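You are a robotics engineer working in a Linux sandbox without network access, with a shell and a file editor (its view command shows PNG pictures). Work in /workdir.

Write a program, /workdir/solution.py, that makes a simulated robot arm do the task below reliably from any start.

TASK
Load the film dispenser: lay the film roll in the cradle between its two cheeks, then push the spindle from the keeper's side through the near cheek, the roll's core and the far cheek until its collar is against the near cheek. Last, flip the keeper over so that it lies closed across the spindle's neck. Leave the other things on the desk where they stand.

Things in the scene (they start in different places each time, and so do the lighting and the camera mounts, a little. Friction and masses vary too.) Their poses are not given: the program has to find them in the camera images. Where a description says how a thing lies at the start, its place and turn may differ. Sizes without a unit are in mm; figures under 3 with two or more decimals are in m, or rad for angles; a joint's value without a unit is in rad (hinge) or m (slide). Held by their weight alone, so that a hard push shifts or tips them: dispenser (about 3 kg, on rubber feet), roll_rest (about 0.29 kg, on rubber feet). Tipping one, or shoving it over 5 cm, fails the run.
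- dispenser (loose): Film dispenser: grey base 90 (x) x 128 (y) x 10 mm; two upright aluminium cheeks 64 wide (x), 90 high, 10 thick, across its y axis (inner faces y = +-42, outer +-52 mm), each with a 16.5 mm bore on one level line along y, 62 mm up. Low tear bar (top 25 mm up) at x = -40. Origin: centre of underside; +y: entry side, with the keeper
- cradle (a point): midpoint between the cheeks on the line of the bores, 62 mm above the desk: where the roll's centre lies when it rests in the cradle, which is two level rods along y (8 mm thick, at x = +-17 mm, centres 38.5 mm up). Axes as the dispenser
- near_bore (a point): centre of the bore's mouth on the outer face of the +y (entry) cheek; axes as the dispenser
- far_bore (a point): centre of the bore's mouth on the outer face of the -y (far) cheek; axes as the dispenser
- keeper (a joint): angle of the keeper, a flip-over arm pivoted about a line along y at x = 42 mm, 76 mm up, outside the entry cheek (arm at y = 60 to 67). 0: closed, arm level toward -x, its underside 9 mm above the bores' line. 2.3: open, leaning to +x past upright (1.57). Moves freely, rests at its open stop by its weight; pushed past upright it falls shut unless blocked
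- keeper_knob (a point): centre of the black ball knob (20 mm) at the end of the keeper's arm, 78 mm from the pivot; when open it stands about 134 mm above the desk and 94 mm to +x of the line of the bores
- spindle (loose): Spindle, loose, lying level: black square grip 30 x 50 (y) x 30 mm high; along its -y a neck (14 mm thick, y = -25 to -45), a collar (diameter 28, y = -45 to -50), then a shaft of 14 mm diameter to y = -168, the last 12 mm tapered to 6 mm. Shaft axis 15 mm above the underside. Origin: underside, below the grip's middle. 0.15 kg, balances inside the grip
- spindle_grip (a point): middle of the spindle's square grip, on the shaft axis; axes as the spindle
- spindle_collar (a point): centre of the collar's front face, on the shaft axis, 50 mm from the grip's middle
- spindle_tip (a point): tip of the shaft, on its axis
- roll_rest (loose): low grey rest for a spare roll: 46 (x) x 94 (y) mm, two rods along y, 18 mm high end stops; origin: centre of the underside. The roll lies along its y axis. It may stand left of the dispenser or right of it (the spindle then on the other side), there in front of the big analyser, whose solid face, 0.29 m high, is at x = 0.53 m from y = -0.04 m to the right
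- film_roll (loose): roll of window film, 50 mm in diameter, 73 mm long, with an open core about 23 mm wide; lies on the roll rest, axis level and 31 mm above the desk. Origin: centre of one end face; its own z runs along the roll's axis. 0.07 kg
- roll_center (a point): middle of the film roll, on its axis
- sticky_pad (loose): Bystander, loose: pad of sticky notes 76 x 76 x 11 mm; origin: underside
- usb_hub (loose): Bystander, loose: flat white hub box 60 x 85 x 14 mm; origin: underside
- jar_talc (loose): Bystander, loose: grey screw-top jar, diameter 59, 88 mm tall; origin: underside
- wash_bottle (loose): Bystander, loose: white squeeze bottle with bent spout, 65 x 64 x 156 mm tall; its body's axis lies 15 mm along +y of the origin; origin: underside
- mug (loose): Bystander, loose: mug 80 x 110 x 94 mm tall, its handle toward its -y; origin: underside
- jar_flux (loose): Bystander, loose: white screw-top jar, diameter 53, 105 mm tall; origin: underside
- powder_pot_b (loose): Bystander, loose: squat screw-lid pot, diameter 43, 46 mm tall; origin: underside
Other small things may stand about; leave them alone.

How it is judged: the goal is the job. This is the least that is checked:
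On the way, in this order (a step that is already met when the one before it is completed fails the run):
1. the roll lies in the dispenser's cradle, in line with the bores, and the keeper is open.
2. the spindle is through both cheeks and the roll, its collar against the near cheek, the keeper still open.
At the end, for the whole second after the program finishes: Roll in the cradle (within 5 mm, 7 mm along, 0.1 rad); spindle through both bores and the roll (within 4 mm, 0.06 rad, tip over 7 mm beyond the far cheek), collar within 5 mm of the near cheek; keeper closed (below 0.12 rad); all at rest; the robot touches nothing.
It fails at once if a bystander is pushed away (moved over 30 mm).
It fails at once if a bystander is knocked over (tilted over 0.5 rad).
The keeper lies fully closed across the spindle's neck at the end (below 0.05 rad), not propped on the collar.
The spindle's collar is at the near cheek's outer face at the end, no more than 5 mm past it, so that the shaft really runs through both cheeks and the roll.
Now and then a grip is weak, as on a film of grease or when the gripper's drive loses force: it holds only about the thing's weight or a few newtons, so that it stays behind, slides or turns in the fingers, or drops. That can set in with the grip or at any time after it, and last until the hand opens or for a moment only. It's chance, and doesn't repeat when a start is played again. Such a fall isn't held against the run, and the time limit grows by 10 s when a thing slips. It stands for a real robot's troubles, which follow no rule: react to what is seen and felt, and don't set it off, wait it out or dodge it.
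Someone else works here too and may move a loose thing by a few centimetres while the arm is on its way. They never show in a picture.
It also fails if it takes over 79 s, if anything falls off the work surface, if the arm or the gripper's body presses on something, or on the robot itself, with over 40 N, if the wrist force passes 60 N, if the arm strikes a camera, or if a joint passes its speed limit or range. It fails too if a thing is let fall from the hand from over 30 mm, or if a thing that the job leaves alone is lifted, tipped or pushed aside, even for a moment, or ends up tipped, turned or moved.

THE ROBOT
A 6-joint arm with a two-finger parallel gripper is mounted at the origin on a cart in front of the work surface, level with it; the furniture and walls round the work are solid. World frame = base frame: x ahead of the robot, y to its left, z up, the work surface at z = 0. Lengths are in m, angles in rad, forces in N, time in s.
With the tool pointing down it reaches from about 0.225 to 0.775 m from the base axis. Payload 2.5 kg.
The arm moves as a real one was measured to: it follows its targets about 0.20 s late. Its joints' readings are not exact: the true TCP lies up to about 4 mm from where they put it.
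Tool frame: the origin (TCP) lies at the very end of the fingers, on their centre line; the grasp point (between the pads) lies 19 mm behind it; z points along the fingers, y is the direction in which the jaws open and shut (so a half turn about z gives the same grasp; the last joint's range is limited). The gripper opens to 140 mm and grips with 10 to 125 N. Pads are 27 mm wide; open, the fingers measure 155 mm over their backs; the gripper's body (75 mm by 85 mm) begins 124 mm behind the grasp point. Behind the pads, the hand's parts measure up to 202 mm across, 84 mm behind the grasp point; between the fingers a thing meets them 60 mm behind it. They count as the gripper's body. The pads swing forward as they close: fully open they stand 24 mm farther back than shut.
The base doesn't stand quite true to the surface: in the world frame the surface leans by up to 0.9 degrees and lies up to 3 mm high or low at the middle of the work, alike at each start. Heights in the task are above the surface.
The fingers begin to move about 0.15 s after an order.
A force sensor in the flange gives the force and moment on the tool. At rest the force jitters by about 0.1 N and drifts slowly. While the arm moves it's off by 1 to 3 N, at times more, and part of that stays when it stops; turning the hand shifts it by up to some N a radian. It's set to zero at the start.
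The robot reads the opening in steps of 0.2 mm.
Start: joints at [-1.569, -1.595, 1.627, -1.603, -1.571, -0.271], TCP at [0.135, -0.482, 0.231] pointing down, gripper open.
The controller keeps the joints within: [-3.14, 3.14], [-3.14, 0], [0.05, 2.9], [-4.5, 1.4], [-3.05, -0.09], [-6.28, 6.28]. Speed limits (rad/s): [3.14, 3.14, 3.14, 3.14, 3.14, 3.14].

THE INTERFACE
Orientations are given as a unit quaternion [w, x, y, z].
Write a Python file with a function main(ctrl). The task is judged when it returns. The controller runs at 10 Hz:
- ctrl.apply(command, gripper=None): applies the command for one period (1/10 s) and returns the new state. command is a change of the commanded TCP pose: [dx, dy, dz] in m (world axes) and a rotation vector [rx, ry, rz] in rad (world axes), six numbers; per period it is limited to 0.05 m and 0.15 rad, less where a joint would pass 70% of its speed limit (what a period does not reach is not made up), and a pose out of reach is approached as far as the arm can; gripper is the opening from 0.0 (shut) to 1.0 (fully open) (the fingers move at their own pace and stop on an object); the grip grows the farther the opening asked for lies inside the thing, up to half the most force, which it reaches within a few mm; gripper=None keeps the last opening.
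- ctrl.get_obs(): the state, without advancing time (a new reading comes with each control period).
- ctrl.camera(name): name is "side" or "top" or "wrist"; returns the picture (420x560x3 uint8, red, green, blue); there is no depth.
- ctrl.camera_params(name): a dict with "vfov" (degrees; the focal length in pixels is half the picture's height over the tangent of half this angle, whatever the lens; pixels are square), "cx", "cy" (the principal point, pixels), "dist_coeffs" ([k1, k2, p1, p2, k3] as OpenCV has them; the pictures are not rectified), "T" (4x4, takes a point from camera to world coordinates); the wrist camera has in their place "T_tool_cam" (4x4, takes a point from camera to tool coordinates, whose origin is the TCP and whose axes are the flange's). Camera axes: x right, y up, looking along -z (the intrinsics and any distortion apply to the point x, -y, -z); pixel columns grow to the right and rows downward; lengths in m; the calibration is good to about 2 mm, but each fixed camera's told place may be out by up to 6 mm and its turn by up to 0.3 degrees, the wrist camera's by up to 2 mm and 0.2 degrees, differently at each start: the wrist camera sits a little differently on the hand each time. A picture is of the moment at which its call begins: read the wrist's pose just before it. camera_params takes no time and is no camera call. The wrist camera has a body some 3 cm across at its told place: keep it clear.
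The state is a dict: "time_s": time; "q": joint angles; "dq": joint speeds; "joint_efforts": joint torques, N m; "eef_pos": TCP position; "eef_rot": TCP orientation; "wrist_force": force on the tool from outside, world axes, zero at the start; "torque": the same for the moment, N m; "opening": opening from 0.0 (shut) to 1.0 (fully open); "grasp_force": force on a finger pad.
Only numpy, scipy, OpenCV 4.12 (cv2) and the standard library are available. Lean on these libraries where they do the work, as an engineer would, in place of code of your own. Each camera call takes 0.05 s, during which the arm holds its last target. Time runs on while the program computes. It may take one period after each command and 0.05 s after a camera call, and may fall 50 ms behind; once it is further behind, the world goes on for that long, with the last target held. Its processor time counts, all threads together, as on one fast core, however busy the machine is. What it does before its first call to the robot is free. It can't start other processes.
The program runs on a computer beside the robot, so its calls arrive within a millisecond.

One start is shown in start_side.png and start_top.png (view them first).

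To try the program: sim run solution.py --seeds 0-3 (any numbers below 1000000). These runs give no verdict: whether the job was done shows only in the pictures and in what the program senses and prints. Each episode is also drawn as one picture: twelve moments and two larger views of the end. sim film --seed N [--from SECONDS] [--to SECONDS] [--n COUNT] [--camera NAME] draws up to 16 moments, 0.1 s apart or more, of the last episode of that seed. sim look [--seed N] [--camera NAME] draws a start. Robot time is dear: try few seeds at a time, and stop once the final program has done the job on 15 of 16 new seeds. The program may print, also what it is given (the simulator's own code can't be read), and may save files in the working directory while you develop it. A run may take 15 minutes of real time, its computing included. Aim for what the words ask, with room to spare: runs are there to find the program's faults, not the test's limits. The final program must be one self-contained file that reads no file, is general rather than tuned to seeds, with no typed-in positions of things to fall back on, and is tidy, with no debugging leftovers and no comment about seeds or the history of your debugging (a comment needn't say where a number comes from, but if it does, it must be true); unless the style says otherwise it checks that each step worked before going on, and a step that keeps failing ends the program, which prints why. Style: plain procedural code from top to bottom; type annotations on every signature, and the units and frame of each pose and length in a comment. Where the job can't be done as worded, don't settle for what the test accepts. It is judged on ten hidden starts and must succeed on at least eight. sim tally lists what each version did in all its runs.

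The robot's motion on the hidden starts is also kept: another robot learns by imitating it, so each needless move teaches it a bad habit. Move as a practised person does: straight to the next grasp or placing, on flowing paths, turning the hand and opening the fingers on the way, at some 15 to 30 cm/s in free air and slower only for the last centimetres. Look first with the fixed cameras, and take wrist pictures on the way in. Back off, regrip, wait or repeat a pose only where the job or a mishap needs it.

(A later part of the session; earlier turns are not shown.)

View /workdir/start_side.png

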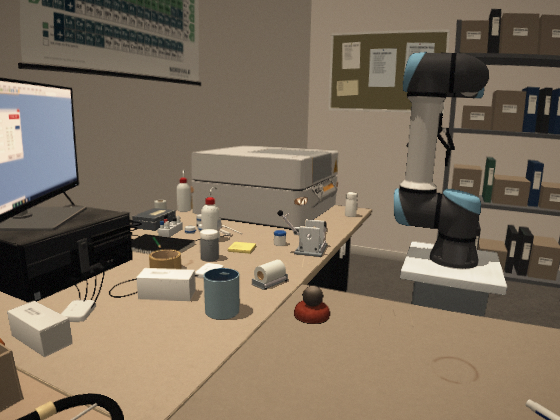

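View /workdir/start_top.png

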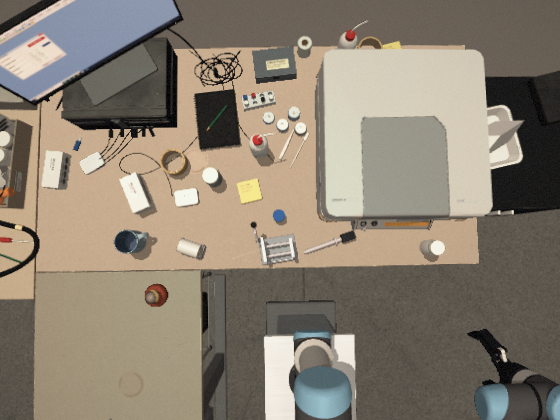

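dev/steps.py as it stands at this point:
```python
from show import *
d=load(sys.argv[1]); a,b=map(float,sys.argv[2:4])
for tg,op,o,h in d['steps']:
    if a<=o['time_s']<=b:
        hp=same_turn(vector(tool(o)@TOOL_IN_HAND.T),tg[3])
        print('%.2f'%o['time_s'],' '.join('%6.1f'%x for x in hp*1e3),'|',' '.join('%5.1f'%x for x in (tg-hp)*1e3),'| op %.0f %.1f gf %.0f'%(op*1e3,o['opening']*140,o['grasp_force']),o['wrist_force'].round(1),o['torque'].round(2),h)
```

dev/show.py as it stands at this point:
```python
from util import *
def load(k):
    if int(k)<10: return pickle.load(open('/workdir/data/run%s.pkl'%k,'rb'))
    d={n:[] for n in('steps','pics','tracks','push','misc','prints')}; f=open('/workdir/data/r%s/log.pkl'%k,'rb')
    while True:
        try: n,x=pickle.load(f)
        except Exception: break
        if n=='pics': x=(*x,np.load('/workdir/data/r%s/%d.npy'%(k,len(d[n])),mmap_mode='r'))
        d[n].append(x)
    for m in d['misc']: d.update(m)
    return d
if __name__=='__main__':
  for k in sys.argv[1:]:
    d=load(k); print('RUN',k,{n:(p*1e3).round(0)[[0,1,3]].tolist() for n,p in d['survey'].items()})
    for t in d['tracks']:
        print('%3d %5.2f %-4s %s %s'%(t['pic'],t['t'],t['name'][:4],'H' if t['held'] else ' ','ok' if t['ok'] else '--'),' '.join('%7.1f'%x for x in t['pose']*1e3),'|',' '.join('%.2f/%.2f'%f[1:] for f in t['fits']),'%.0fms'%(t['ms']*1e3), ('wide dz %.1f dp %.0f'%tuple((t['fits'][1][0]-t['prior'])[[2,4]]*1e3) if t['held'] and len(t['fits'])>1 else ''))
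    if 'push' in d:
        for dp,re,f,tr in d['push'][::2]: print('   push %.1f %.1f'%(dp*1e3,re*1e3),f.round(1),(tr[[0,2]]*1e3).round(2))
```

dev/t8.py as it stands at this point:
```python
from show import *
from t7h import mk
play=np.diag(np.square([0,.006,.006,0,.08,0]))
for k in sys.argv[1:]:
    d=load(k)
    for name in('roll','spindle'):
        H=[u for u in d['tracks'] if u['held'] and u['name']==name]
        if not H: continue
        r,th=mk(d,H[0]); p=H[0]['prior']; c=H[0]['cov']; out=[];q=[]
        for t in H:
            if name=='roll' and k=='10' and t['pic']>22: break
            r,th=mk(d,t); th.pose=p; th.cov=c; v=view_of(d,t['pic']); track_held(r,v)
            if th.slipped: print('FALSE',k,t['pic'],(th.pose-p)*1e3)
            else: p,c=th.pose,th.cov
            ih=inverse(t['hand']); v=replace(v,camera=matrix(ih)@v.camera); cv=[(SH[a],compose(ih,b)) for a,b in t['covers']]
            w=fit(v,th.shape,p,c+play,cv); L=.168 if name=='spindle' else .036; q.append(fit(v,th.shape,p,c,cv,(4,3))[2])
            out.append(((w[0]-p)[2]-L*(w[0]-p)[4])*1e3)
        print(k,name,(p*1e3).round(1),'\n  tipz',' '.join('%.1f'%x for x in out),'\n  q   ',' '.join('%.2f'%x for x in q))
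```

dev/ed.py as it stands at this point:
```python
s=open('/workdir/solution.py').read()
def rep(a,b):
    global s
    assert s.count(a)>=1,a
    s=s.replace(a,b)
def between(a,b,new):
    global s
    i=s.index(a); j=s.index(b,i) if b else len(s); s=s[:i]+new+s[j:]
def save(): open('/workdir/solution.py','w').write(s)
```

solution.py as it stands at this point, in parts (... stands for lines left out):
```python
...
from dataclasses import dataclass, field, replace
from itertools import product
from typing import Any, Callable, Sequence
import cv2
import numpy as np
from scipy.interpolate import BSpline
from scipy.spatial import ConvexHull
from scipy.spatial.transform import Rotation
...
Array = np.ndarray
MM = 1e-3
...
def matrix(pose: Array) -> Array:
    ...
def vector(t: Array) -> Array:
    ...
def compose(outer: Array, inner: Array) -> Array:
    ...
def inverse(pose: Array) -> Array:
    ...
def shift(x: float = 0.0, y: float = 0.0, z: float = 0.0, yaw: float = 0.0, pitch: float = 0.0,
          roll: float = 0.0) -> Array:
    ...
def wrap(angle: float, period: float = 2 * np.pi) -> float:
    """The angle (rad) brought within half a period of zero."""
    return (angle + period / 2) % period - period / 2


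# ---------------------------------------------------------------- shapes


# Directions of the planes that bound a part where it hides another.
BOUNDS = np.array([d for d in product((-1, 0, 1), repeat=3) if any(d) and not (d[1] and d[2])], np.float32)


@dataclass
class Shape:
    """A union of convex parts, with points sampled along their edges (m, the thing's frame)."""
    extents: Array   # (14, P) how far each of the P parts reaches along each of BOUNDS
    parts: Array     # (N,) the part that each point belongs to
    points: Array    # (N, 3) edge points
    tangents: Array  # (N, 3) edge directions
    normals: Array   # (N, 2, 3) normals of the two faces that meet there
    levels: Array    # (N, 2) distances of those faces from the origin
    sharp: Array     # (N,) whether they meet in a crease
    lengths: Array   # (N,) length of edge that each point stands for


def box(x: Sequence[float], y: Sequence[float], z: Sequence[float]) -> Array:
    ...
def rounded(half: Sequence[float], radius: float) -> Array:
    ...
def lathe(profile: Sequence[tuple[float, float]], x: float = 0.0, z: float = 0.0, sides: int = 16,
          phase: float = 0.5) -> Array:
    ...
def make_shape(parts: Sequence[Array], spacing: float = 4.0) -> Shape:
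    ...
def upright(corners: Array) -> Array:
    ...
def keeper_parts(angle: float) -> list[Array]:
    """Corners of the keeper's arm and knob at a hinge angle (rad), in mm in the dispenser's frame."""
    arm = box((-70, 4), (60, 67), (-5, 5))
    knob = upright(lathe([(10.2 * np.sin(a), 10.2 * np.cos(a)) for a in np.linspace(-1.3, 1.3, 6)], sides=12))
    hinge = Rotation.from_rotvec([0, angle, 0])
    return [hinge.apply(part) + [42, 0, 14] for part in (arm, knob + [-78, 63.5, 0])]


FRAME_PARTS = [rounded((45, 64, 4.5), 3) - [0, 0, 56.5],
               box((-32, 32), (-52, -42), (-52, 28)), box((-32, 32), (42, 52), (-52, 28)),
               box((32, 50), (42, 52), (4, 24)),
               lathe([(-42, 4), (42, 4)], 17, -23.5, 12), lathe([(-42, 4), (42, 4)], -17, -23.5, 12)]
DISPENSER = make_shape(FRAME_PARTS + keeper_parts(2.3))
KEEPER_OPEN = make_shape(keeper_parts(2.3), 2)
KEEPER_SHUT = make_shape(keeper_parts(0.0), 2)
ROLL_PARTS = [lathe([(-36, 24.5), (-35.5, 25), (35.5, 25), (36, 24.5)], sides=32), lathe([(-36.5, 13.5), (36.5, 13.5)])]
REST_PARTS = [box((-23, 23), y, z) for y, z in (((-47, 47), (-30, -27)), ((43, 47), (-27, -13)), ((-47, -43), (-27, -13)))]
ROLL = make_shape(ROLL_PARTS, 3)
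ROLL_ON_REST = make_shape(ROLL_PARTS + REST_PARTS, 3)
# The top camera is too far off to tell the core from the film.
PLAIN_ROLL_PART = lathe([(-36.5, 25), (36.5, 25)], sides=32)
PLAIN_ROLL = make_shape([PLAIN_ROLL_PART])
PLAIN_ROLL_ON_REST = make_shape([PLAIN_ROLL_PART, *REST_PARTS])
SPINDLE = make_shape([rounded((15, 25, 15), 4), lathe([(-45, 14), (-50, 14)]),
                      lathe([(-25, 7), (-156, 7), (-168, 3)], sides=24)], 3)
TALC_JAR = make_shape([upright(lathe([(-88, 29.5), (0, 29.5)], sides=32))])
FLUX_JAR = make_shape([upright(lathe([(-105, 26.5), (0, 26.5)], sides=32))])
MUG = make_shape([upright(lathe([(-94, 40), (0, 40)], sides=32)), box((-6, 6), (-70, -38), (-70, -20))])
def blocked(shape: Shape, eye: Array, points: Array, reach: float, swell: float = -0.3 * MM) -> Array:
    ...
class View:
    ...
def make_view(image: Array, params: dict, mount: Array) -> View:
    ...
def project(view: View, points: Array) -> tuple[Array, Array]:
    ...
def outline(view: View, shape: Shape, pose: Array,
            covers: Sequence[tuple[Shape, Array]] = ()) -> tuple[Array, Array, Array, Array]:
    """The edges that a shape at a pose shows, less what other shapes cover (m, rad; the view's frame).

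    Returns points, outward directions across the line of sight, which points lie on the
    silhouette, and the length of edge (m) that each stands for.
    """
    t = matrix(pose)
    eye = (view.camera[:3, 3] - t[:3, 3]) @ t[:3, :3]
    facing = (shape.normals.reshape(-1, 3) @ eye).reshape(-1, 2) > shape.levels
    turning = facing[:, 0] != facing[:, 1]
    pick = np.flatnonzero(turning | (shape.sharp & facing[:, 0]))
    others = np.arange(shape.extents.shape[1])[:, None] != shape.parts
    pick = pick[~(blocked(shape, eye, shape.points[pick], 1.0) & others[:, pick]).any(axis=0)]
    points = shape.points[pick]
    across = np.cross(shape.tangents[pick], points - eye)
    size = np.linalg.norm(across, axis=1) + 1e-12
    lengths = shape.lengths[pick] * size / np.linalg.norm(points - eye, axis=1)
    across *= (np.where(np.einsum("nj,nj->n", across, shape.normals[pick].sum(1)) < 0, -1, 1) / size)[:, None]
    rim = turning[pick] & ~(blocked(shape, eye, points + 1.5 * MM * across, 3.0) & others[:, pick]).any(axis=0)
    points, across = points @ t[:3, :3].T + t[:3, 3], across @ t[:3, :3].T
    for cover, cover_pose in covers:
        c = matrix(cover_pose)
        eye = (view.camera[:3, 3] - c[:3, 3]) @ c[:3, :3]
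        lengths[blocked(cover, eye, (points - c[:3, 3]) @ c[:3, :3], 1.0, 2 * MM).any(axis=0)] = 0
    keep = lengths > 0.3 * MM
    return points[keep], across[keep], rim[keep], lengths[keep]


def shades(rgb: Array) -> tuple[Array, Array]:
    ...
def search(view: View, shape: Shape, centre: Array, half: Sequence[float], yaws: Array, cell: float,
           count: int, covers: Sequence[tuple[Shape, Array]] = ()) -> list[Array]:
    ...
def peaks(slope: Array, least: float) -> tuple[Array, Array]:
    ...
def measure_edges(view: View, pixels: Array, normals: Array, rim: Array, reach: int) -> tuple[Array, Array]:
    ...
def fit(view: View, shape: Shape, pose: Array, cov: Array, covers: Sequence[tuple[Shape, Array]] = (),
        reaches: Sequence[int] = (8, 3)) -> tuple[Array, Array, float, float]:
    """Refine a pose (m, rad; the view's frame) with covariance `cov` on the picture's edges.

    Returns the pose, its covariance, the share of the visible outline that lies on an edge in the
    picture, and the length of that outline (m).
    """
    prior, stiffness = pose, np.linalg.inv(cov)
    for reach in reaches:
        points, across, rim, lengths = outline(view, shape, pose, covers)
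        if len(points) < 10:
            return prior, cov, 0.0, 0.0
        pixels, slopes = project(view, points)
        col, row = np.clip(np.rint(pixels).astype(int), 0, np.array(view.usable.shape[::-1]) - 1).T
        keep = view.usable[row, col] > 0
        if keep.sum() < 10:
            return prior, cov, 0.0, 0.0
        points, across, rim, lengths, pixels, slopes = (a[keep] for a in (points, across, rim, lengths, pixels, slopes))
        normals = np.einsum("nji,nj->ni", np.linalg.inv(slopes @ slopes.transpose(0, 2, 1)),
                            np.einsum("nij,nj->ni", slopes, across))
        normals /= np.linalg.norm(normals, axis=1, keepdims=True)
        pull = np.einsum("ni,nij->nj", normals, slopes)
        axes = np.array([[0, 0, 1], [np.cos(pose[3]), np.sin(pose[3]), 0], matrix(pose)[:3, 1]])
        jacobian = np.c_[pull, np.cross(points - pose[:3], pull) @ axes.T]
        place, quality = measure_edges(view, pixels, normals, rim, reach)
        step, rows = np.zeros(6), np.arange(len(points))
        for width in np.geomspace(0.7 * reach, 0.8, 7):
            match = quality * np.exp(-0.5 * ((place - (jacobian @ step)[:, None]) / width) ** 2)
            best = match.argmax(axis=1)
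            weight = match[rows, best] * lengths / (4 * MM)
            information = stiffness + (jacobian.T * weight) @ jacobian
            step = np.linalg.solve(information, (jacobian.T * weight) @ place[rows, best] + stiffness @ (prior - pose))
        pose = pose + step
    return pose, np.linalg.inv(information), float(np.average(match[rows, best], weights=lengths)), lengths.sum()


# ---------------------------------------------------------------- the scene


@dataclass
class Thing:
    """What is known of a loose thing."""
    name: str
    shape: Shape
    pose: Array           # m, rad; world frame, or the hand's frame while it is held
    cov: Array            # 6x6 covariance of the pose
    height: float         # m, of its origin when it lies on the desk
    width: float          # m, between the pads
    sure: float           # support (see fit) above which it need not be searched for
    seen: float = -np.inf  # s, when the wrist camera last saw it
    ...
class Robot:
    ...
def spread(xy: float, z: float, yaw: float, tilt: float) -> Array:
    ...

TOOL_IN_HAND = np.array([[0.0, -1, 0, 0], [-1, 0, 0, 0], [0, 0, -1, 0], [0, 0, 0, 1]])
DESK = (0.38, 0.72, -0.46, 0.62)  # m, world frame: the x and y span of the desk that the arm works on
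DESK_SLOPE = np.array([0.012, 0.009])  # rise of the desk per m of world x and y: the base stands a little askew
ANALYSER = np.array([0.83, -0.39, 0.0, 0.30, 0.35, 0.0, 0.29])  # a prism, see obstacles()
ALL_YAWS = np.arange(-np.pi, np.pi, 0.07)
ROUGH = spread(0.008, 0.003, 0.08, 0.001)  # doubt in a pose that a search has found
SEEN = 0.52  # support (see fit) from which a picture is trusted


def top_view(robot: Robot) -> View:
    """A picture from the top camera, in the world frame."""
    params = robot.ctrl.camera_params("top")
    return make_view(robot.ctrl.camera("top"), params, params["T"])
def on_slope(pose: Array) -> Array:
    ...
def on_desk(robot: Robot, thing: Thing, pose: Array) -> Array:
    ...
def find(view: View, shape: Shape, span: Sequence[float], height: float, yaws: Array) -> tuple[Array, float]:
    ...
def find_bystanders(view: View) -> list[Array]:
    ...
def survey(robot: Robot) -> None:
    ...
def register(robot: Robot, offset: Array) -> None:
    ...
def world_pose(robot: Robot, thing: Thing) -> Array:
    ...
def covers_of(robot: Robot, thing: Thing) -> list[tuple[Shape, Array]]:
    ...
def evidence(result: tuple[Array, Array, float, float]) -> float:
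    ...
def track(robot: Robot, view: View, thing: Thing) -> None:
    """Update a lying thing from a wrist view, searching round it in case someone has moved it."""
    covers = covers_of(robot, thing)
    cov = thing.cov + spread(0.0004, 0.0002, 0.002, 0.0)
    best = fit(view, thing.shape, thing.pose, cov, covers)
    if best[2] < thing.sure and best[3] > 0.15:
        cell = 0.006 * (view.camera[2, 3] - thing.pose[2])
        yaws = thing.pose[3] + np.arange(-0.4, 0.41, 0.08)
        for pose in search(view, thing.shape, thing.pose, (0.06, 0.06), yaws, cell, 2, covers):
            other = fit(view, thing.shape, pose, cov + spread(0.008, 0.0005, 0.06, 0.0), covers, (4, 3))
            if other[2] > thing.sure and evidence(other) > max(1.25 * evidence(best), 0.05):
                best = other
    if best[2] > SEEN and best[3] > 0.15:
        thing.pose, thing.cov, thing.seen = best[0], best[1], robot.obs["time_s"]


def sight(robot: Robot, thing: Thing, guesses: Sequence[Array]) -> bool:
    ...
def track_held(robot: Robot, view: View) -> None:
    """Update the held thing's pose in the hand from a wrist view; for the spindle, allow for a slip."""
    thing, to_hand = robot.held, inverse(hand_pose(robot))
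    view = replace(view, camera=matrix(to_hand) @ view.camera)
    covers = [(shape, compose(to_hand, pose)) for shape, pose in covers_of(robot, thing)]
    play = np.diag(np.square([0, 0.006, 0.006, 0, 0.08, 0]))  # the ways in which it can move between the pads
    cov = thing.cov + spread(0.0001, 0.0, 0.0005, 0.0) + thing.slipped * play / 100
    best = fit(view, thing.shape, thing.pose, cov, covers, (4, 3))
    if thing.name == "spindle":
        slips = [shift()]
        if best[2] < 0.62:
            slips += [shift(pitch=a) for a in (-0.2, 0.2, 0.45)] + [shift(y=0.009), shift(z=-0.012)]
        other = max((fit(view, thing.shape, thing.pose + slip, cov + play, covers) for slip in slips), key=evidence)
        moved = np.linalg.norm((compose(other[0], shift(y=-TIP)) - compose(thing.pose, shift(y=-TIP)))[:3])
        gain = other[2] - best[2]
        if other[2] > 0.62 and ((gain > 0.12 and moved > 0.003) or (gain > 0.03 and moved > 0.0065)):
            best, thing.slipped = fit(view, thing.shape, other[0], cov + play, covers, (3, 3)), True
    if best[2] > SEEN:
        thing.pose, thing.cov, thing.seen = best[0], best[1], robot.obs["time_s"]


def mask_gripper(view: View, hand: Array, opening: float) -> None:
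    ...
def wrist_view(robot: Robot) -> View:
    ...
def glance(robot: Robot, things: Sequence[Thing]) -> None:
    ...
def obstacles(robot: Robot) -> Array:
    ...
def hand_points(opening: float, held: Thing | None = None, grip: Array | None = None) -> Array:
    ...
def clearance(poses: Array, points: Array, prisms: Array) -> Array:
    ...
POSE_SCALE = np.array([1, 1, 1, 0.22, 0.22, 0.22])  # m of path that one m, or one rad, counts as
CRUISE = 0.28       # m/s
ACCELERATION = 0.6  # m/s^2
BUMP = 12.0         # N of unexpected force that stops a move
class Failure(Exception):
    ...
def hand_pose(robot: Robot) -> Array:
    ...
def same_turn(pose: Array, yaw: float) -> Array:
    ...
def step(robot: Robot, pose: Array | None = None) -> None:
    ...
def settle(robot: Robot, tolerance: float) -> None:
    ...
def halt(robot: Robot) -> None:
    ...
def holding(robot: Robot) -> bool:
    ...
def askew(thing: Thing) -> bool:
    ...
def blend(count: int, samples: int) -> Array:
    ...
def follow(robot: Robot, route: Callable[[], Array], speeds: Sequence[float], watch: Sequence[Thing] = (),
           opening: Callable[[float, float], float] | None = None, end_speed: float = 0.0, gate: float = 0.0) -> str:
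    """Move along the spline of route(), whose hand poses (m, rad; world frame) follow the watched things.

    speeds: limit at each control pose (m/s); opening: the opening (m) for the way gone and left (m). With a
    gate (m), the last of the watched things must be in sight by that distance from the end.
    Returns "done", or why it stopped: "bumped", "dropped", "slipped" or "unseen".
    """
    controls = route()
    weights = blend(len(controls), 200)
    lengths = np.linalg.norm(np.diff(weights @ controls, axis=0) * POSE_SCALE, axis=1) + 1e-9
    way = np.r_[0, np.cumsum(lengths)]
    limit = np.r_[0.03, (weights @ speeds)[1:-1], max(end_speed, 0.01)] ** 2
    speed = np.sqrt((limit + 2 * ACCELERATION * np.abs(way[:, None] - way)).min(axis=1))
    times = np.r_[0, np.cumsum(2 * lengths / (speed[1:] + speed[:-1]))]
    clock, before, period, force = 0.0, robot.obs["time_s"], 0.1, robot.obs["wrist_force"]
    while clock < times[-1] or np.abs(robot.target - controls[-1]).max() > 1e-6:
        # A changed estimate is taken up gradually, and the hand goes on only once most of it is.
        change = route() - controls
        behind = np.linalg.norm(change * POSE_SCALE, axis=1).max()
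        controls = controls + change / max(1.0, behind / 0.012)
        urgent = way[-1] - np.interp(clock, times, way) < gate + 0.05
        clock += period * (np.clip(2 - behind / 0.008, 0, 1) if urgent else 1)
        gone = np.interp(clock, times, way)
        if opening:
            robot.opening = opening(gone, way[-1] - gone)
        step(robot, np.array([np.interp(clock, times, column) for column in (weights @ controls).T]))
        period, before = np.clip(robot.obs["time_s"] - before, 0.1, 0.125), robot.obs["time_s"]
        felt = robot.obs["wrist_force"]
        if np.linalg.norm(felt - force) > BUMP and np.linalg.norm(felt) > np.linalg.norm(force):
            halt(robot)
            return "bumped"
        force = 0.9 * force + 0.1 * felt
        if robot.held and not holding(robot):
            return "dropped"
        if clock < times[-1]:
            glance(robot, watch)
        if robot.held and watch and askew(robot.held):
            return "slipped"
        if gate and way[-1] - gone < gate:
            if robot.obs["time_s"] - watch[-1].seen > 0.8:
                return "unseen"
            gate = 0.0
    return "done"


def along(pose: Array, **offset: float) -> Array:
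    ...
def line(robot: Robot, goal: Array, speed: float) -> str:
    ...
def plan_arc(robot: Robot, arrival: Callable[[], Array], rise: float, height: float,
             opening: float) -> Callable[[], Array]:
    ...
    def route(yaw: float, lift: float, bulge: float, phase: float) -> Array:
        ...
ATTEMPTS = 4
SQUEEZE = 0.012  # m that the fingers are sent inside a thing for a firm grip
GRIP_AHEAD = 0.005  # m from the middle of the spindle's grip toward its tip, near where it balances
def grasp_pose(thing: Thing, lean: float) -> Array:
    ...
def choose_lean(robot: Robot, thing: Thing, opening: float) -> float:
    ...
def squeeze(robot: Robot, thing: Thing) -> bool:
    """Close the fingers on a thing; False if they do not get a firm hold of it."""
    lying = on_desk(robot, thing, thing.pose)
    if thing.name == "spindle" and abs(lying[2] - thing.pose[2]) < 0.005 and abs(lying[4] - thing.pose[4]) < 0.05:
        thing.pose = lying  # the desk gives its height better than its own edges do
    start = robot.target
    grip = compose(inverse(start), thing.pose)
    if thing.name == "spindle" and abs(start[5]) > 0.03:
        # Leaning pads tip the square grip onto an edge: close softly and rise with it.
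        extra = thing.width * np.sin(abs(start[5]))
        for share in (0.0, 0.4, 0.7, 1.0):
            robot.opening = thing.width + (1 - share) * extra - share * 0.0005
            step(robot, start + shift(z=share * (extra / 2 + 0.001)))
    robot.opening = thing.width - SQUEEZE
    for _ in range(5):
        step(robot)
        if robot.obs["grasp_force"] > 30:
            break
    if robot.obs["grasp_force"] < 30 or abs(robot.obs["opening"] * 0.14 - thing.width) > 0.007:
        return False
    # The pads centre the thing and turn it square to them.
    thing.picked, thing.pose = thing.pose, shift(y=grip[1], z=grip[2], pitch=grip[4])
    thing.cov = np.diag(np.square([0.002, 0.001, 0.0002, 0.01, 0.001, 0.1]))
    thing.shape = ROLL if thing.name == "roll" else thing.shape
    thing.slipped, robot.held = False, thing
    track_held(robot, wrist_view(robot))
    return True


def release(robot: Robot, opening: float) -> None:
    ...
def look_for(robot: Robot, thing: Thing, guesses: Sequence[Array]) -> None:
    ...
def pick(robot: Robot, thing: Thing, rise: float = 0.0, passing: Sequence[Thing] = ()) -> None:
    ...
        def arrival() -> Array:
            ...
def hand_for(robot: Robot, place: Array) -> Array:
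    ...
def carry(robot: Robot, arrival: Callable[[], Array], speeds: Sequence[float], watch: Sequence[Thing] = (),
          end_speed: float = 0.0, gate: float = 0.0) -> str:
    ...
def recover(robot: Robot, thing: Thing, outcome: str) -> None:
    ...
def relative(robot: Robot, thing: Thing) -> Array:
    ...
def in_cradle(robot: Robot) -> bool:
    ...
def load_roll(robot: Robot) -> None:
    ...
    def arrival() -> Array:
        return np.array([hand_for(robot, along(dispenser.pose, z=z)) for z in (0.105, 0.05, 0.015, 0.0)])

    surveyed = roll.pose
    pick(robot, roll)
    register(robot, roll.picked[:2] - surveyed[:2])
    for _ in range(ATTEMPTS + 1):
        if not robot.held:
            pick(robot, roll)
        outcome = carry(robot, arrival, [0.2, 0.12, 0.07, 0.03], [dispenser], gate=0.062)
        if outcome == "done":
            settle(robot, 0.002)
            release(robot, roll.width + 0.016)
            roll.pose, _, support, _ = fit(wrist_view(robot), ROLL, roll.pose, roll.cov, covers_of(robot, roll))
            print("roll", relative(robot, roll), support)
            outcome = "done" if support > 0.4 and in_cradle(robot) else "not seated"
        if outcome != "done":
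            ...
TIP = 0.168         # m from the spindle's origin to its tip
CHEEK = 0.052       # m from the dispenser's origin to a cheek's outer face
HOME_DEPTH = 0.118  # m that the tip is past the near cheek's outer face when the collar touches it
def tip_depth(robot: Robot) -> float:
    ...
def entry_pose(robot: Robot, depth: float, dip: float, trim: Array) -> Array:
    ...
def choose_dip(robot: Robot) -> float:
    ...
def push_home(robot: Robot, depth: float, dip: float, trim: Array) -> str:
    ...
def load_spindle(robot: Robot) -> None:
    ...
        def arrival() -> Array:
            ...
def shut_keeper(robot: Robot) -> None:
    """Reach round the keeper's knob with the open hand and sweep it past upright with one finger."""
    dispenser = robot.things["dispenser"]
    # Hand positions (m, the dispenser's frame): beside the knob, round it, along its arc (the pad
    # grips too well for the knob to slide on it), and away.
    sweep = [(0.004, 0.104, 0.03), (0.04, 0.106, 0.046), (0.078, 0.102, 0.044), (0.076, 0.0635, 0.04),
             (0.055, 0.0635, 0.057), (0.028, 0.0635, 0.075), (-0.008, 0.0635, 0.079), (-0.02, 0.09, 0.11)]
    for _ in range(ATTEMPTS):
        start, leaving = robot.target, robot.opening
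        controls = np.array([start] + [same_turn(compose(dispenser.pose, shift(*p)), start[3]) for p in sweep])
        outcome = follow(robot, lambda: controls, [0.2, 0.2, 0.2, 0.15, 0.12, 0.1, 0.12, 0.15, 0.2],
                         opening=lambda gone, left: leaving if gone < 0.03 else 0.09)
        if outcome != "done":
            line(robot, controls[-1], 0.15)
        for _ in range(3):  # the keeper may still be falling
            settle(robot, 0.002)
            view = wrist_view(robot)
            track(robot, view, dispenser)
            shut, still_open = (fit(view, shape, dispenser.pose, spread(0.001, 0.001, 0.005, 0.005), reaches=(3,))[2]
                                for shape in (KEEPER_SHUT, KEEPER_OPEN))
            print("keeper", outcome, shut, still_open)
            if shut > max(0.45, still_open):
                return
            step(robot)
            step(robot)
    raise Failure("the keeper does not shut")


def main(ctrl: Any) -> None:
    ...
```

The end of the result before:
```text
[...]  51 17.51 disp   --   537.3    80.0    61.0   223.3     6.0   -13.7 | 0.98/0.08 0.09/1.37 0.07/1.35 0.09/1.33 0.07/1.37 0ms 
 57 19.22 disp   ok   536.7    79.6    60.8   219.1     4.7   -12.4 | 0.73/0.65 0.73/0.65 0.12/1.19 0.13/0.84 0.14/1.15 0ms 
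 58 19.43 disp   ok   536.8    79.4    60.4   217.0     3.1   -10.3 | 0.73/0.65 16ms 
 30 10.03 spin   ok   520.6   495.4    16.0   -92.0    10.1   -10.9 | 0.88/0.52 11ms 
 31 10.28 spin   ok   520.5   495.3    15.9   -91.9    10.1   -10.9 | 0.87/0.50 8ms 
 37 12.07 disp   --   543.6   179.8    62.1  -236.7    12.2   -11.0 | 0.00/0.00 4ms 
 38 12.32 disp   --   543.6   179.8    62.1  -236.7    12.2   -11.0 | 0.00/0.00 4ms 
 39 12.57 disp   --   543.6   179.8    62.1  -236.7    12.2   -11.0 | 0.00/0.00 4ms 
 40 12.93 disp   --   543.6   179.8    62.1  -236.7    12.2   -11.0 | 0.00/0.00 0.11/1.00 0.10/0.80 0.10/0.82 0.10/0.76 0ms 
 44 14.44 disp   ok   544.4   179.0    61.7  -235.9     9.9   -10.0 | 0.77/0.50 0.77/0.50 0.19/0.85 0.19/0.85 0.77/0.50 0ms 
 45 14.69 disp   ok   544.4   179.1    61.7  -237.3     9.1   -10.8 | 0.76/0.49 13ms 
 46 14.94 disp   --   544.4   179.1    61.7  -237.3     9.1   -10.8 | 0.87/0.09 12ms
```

```bash
cd /workdir; python3 dev/steps.py 12 13.1 14.8 | cut -c1-100; cat > dev/t9.py <<'E'
from show import *
R2=make_shape([lathe([(-35.8,25),(35.8,25)],sides=32),ROLL_PARTS[1]],3)
for k in (0,2,3,10,11,12,13,14,15):
    d=load(k); T=d['tracks']; H=[t for t in T if t['held'] and t['name']=='roll']; i=H[-1]['pic']+1
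    D=[t for t in T if t['name']=='dispenser' and t['pic']<=i and t['ok']][-1]['pose']
    o=[]
    for j in range(i,i+5):
        v=view_of(d,j); o.append('/'.join('%.2f'%fit(v,s,D,spread(.002,.002,.02,.02),[(DISPENSER,D)])[2] for s in(ROLL,PLAIN_ROLL,R2)))
    neg=[]
    for t in H[3:]:
        v=view_of(d,t['pic']); r=[fit(v,s,D,spread(.002,.002,.02,.02),[(DISPENSER,D),(ROLL,compose(t['hand'],t['pose']))]) for s in(ROLL,PLAIN_ROLL,R2)]
        if r[0][3]>.15 and t['hand'][2]>.13: neg.append('/'.join('%.2f'%x[2] for x in r))
    print(k,*o,'NEG',*neg)
E
python3 dev/t9.py
cat > dev/t8.py <<'E'
from show import *
for nm,side in (('x.5y3',[.0005,0,0,.003,0,.03]),('x1y6',[.001,0,0,.006,0,.05]),('x2y12',[.002,0,0,.012,0,.05])):
  side=np.diag(np.square(side)); play=np.diag(np.square([0,.006,.006,0,.08,0])); allz=[]; allg=[]
  for k in (2,3,10,11,12,13,14,15):
    d=load(k); H=[u for u in d['tracks'] if u['held'] and u['name']=='spindle']; p=H[2]['pose']; out=[];g=[]
    for t in H:
        v=view_of(d,t['pic']); ih=inverse(t['hand']); v=replace(v,camera=matrix(ih)@v.camera); cv=[(SH[a],compose(ih,b)) for a,b in t['covers']]
        c=spread(.0002,.0002,.001,.001)+side
        w=fit(v,SPINDLE,p,c+play,cv,(8,3,3)); l=fit(v,SPINDLE,p,c,cv,(4,3))
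        out.append(((w[0]-p)[2]-.168*(w[0]-p)[4])*1e3); g.append(w[2]-l[2])
    print(nm,k,'%.1f+-%.1f'%(np.mean(out),np.std(out)),'%.1f %.1f'%(min(out),max(out)),'gain max %.2f'%max(g))
E
python3 dev/t8.py
```

```text
13.11  410.8  270.9  200.0 -313.5    9.4   -0.2 |  20.2  44.1 -21.6 -97.1   1.6   0.2 | op 46 46.0 g
13.26  425.4  301.5  185.3 -380.7   10.4    0.1 |  15.8  35.0 -18.3 -72.7   1.5  -0.1 | op 46 46.0 g
13.36  434.4  320.2  175.8 -420.7   11.5   -0.3 |  19.2  40.9 -25.3 -88.9   1.4   0.3 | op 46 46.0 g
13.51  448.2  348.5  158.4 -482.2   12.3    0.1 |  14.2  30.3 -23.7 -67.4   1.3  -0.1 | op 46 46.0 g
13.61  456.2  364.7  145.8 -518.0   13.4   -0.3 |  13.7  29.0 -36.0 -64.9   0.7   0.3 | op 46 46.0 g
13.76  466.3  385.1  120.8 -562.1   13.5    0.2 |  11.0  19.7 -33.0 -21.7   0.6  -0.2 | op 46 46.0 g
13.86  472.3  395.5  103.6 -574.9   14.4   -0.2 |   7.2  12.6 -38.9  -8.5  -0.2   0.2 | op 46 46.0 g
14.01  477.5  404.6   76.2 -581.3   13.6    0.4 |   1.9   3.1 -26.7  -1.2   0.6  -0.4 | op 46 46.0 g
14.11  478.9  406.7   61.8 -582.1   14.1    0.1 |   0.6   1.2 -27.2  -0.3   0.1  -0.1 | op 46 46.0 g
14.26  479.3  407.6   42.5 -582.3   13.8    0.3 |  -0.0  -0.3 -17.9   0.3   0.4  -0.3 | op 46 46.0 g
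14.36  479.4  407.6   32.8 -582.2   14.1    0.1 |  -0.1  -0.1 -18.0   0.2   0.1  -0.1 | op 46 46.0 g
14.51  479.4  407.5   20.0 -582.1   13.9    0.2 |  -0.0  -0.1 -11.7   0.7   0.3  -0.2 | op 46 46.0 g
14.61  479.4  407.5   13.7 -581.7   14.1    0.1 |   0.0  -0.1 -11.0   0.3   0.0  -0.1 | op 46 46.0 g
14.76  479.3  407.4    6.0 -581.5   13.9    0.2 |   0.1  -0.1  -3.6  -0.1   0.3  -0.2 | op 46 46.0 g
0 0.58/0.56/0.58 0.55/0.57/0.59 0.43/0.50/0.54 0.51/0.54/0.52 0.60/0.67/0.65 NEG 0.40/0.40/0.39 0.39/0.42/0.37
2 0.43/0.50/0.55 0.46/0.52/0.55 0.57/0.45/0.49 0.51/0.43/0.56 0.60/0.67/0.64 NEG 0.20/0.19/0.18 0.43/0.44/0.44
3 0.65/0.56/0.62 0.66/0.56/0.62 0.65/0.56/0.61 0.64/0.60/0.54 0.51/0.53/0.49 NEG
10 0.54/0.53/0.53 0.47/0.53/0.46 0.42/0.59/0.51 0.61/0.52/0.61 0.66/0.64/0.66 NEG
11 0.52/0.59/0.58 0.45/0.45/0.47 0.51/0.58/0.58 0.53/0.59/0.50 0.59/0.52/0.56 NEG
12 0.39/0.36/0.45 0.39/0.36/0.41 0.37/0.48/0.44 0.27/0.34/0.26 0.72/0.70/0.72 NEG
13 0.54/0.59/0.58 0.46/0.52/0.52 0.44/0.51/0.50 0.38/0.52/0.50 0.43/0.57/0.50 NEG 0.35/0.36/0.38 0.37/0.39/0.38
14 0.53/0.60/0.54 0.53/0.59/0.56 0.49/0.56/0.53 0.35/0.49/0.51 0.57/0.63/0.57 NEG 0.28/0.29/0.28 0.48/0.50/0.48
15 0.55/0.48/0.55 0.51/0.45/0.51 0.48/0.43/0.42 0.61/0.52/0.56 0.42/0.38/0.42 NEG
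x.5y3 2 -2.0+-1.4 -4.8 0.0 gain max 0.02
x.5y3 3 2.2+-2.5 -2.5 5.9 gain max 0.05
x.5y3 10 -4.1+-1.7 -9.3 -2.3 gain max 0.07
x.5y3 11 -6.2+-1.6 -9.4 -3.8 gain max 0.11
x.5y3 12 -3.9+-1.1 -7.2 -1.7 gain max 0.07
x.5y3 13 -5.6+-3.1 -17.3 -2.5 gain max 0.11
x.5y3 14 1.5+-3.2 -6.6 6.7 gain max 0.08
x.5y3 15 -2.6+-0.9 -4.0 -0.9 gain max 0.06
x1y6 2 -2.1+-1.4 -5.3 -0.0 gain max 0.02
x1y6 3 2.3+-2.6 -2.6 6.2 gain max 0.05
x1y6 10 -4.5+-1.8 -10.2 -2.5 gain max 0.07
x1y6 11 -6.6+-1.7 -9.9 -4.3 gain max 0.11
x1y6 12 -4.0+-1.2 -7.6 -2.0 gain max 0.07
x1y6 13 -6.0+-3.9 -18.8 -2.4 gain max 0.11
x1y6 14 1.4+-3.4 -7.0 6.7 gain max 0.08
x1y6 15 -2.8+-0.9 -4.1 -0.9 gain max 0.07
x2y12 2 -2.2+-1.5 -5.3 0.0 gain max 0.02
x2y12 3 2.3+-2.6 -2.7 6.3 gain max 0.05
x2y12 10 -4.6+-1.9 -10.4 -2.5 gain max 0.07
x2y12 11 -6.7+-1.7 -10.2 -4.4 gain max 0.11
x2y12 12 -4.0+-1.2 -7.6 -2.1 gain max 0.07
x2y12 13 -6.1+-4.1 -20.9 -2.4 gain max 0.11
x2y12 14 1.3+-3.4 -8.0 6.7 gain max 0.08
x2y12 15 -2.8+-0.9 -4.2 -0.9 gain max 0.07
```

```bash
cd /workdir; cat > dev/t9.py <<'E'
from show import *
RODS=make_shape(FRAME_PARTS[4:]); CH=make_shape(FRAME_PARTS[1:3]); tight=spread(.0005,.0005,.003,.003)
for k in (0,2,3,10,11,12,13,14,15):
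    d=load(k); T=d['tracks']; H=[t for t in T if t['held'] and t['name']=='roll']; i=H[-1]['pic']+1
    D=[t for t in T if t['name']=='dispenser' and t['pic']<=i and t['ok']][-1]['pose']
    o=[]
    for j in range(i,i+4):
        v=view_of(d,j); o.append('%.2f/%.2f'%fit(v,RODS,D,tight,[(CH,D)],(3,))[2:])
    neg=[]
    for t in H[3:]:
        v=view_of(d,t['pic']); r=fit(v,RODS,D,tight,[(CH,D),(ROLL,compose(t['hand'],t['pose']))],(3,))
        if r[3]>.1 and t['hand'][2]>.13: neg.append('%.2f/%.2f'%r[2:])
    print(k,*o,'EMPTY',*neg)
E
python3 dev/t9.py
```

```text
0 0.05/0.27 0.04/0.27 0.06/0.29 0.01/0.24 EMPTY 0.16/0.23 0.17/0.31 0.27/0.33 0.21/0.23
2 0.07/0.29 0.07/0.29 0.06/0.29 0.04/0.25 EMPTY 0.18/0.24 0.15/0.32 0.29/0.28
3 0.00/0.27 0.00/0.27 0.01/0.29 0.02/0.29 EMPTY
10 0.06/0.33 0.08/0.33 0.16/0.33 0.15/0.31 EMPTY
11 0.05/0.27 0.04/0.27 0.06/0.29 0.08/0.30 EMPTY
12 0.06/0.27 0.06/0.27 0.22/0.30 0.15/0.34 EMPTY
13 0.04/0.27 0.04/0.27 0.06/0.29 0.09/0.25 EMPTY 0.24/0.30 0.21/0.33 0.23/0.23
14 0.04/0.27 0.03/0.27 0.06/0.29 0.06/0.26 EMPTY 0.36/0.26 0.35/0.33 0.40/0.26
15 0.02/0.27 0.02/0.27 0.03/0.29 0.10/0.29 EMPTY
```

```bash
cd /workdir/dev; python3 - <<'E'
from ed import *
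rep("    lengths: Array   # (N,) length of edge that each point stands for\n","    lengths: Array   # (N,) length of edge that each point stands for\n    against_desk: bool = True  # whether its silhouette is seen against the desk\n")
rep("rim = turning[pick] & ~(blocked(shape, eye, points + 1.5 * MM * across, 3.0) & others[:, pick]).any(axis=0)","backed = (blocked(shape, eye, points + 1.5 * MM * across, 3.0) & others[:, pick]).any(axis=0)\n    rim = turning[pick] & ~backed & shape.against_desk")
between("FRAME_PARTS = ","KEEPER_OPEN =",'''ROD_PARTS = [lathe([(-42, 4), (42, 4)], x, -23.5, 12) for x in (-17, 17)]
CHEEK_PARTS = [box((-32, 32), (-52, -42), (-52, 28)), box((-32, 32), (42, 52), (-52, 28)), box((32, 50), (42, 52), (4, 24))]
DISPENSER = make_shape([rounded((45, 64, 4.5), 3) - [0, 0, 56.5], *CHEEK_PARTS, *ROD_PARTS, *keeper_parts(2.3)])
CHEEKS = make_shape(CHEEK_PARTS)
RODS = replace(make_shape(ROD_PARTS), against_desk=False)
''')
between("        moved = np.linalg.norm((compose(other[0]","            best, thing.slipped = fit",'''        if other[2] > max(best[2] + 0.16, 0.62):
''')
rep("    thing.slipped, robot.held = False, thing\n    track_held(robot, wrist_view(robot))\n","    thing.slipped, robot.held = False, thing\n")
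rep('''        if robot.obs["grasp_force"] > 30:
            break''','''        if robot.obs["grasp_force"] > 45:
            break''')
rep("    if best[2] < thing.sure and best[3] > 0.15:","    if best[2] < thing.sure and best[3] > 0.06:")
rep('''    if best[2] > SEEN and best[3] > 0.15:
        thing.pose, thing.cov, thing.seen = best[0], best[1], robot.obs["time_s"]
''','''    if (best[2] > SEEN and best[3] > 0.15) or (best[2] > 0.75 and best[3] > 0.06):
        thing.pose, thing.cov, thing.seen = best[0], best[1], robot.obs["time_s"]
    elif best[2] < 0.35 and best[3] > 0.06:
        thing.seen = -np.inf  # it should be in sight, and is not
''')
rep("seen: float = -np.inf  # s, when the wrist camera last saw it","seen: float = -np.inf  # s, when the wrist camera last saw it, unless it has missed it since")
rep('''            if robot.obs["time_s"] - watch[-1].seen > 0.8:''','''            # The spindle's tip comes to the dispenser before the camera does: an earlier sighting has to do.
            if robot.obs["time_s"] - watch[-1].seen > (60 if end_speed else 0.8):''')
between('            roll.pose, _, support, _ = fit(wrist_view','        if outcome != "done":','''            rods = fit(wrist_view(robot), RODS, dispenser.pose, KNOWN, [(CHEEKS, dispenser.pose)], (3,))[2]
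            print("roll", relative(robot, roll), rods)
            outcome = "done" if rods < 0.3 and in_cradle(robot) else "not seated"  # a seated roll hides the rods
''')
rep("spread(0.001, 0.001, 0.005, 0.005)","KNOWN")
rep("SEEN = 0.52","KNOWN = spread(0.001, 0.001, 0.005, 0.003)  # doubt in a pose that the wrist camera has given\nSEEN = 0.52")
save()
E
cd ..; sed -i 's/^RODS=.*/CH=CHEEKS; tight=KNOWN/' dev/t9.py; python3 dev/t9.py; python3 dev/t7.py 2 3 10 11 12 13 14 15| grep spindle
```

View /workdir/pics/film_15_7.png

```text
0 0.06/0.27 0.05/0.27 0.02/0.29 0.01/0.24 EMPTY 0.49/0.23 0.29/0.31 0.54/0.33 0.46/0.23
2 0.03/0.29 0.03/0.29 0.01/0.29 0.02/0.25 EMPTY 0.51/0.24 0.26/0.32 0.59/0.28
3 0.00/0.27 0.00/0.27 0.01/0.29 0.03/0.29 EMPTY
10 0.09/0.33 0.12/0.33 0.17/0.33 0.18/0.31 EMPTY
11 0.10/0.27 0.08/0.27 0.08/0.29 0.16/0.30 EMPTY
12 0.11/0.27 0.10/0.27 0.09/0.30 0.15/0.34 EMPTY
13 0.06/0.27 0.07/0.27 0.07/0.29 0.10/0.25 EMPTY 0.55/0.30 0.59/0.33 0.41/0.23
14 0.10/0.27 0.06/0.27 0.11/0.29 0.10/0.26 EMPTY 0.68/0.26 0.59/0.33 0.34/0.26
15 0.08/0.27 0.03/0.27 0.07/0.29 0.14/0.29 EMPTY
('spindle', 'none') 255 slip 0.00 seen 1.00 tip err after accepted 
('spindle', 'z4') 255 slip 0.36 seen 0.99 tip err after accepted [ 4.8  8.  16.9]
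('spindle', 'z9') 255 slip 0.88 seen 0.98 tip err after accepted [ 3.7  7.  14.1]
('spindle', 'y4') 255 slip 0.98 seen 0.98 tip err after accepted [ 3.9  6.9 14.3]
('spindle', 'y9') 255 slip 0.98 seen 0.98 tip err after accepted [ 3.8  6.7 12.7]
('spindle', 'p.04') 255 slip 0.10 seen 1.00 tip err after accepted [6.6 8.8 9.2]
('spindle', 'p.1') 255 slip 0.91 seen 0.99 tip err after accepted [ 3.7  6.8 24.4]
('spindle', 'p.3') 255 slip 0.98 seen 0.98 tip err after accepted [ 3.8  6.8 12.4]
```

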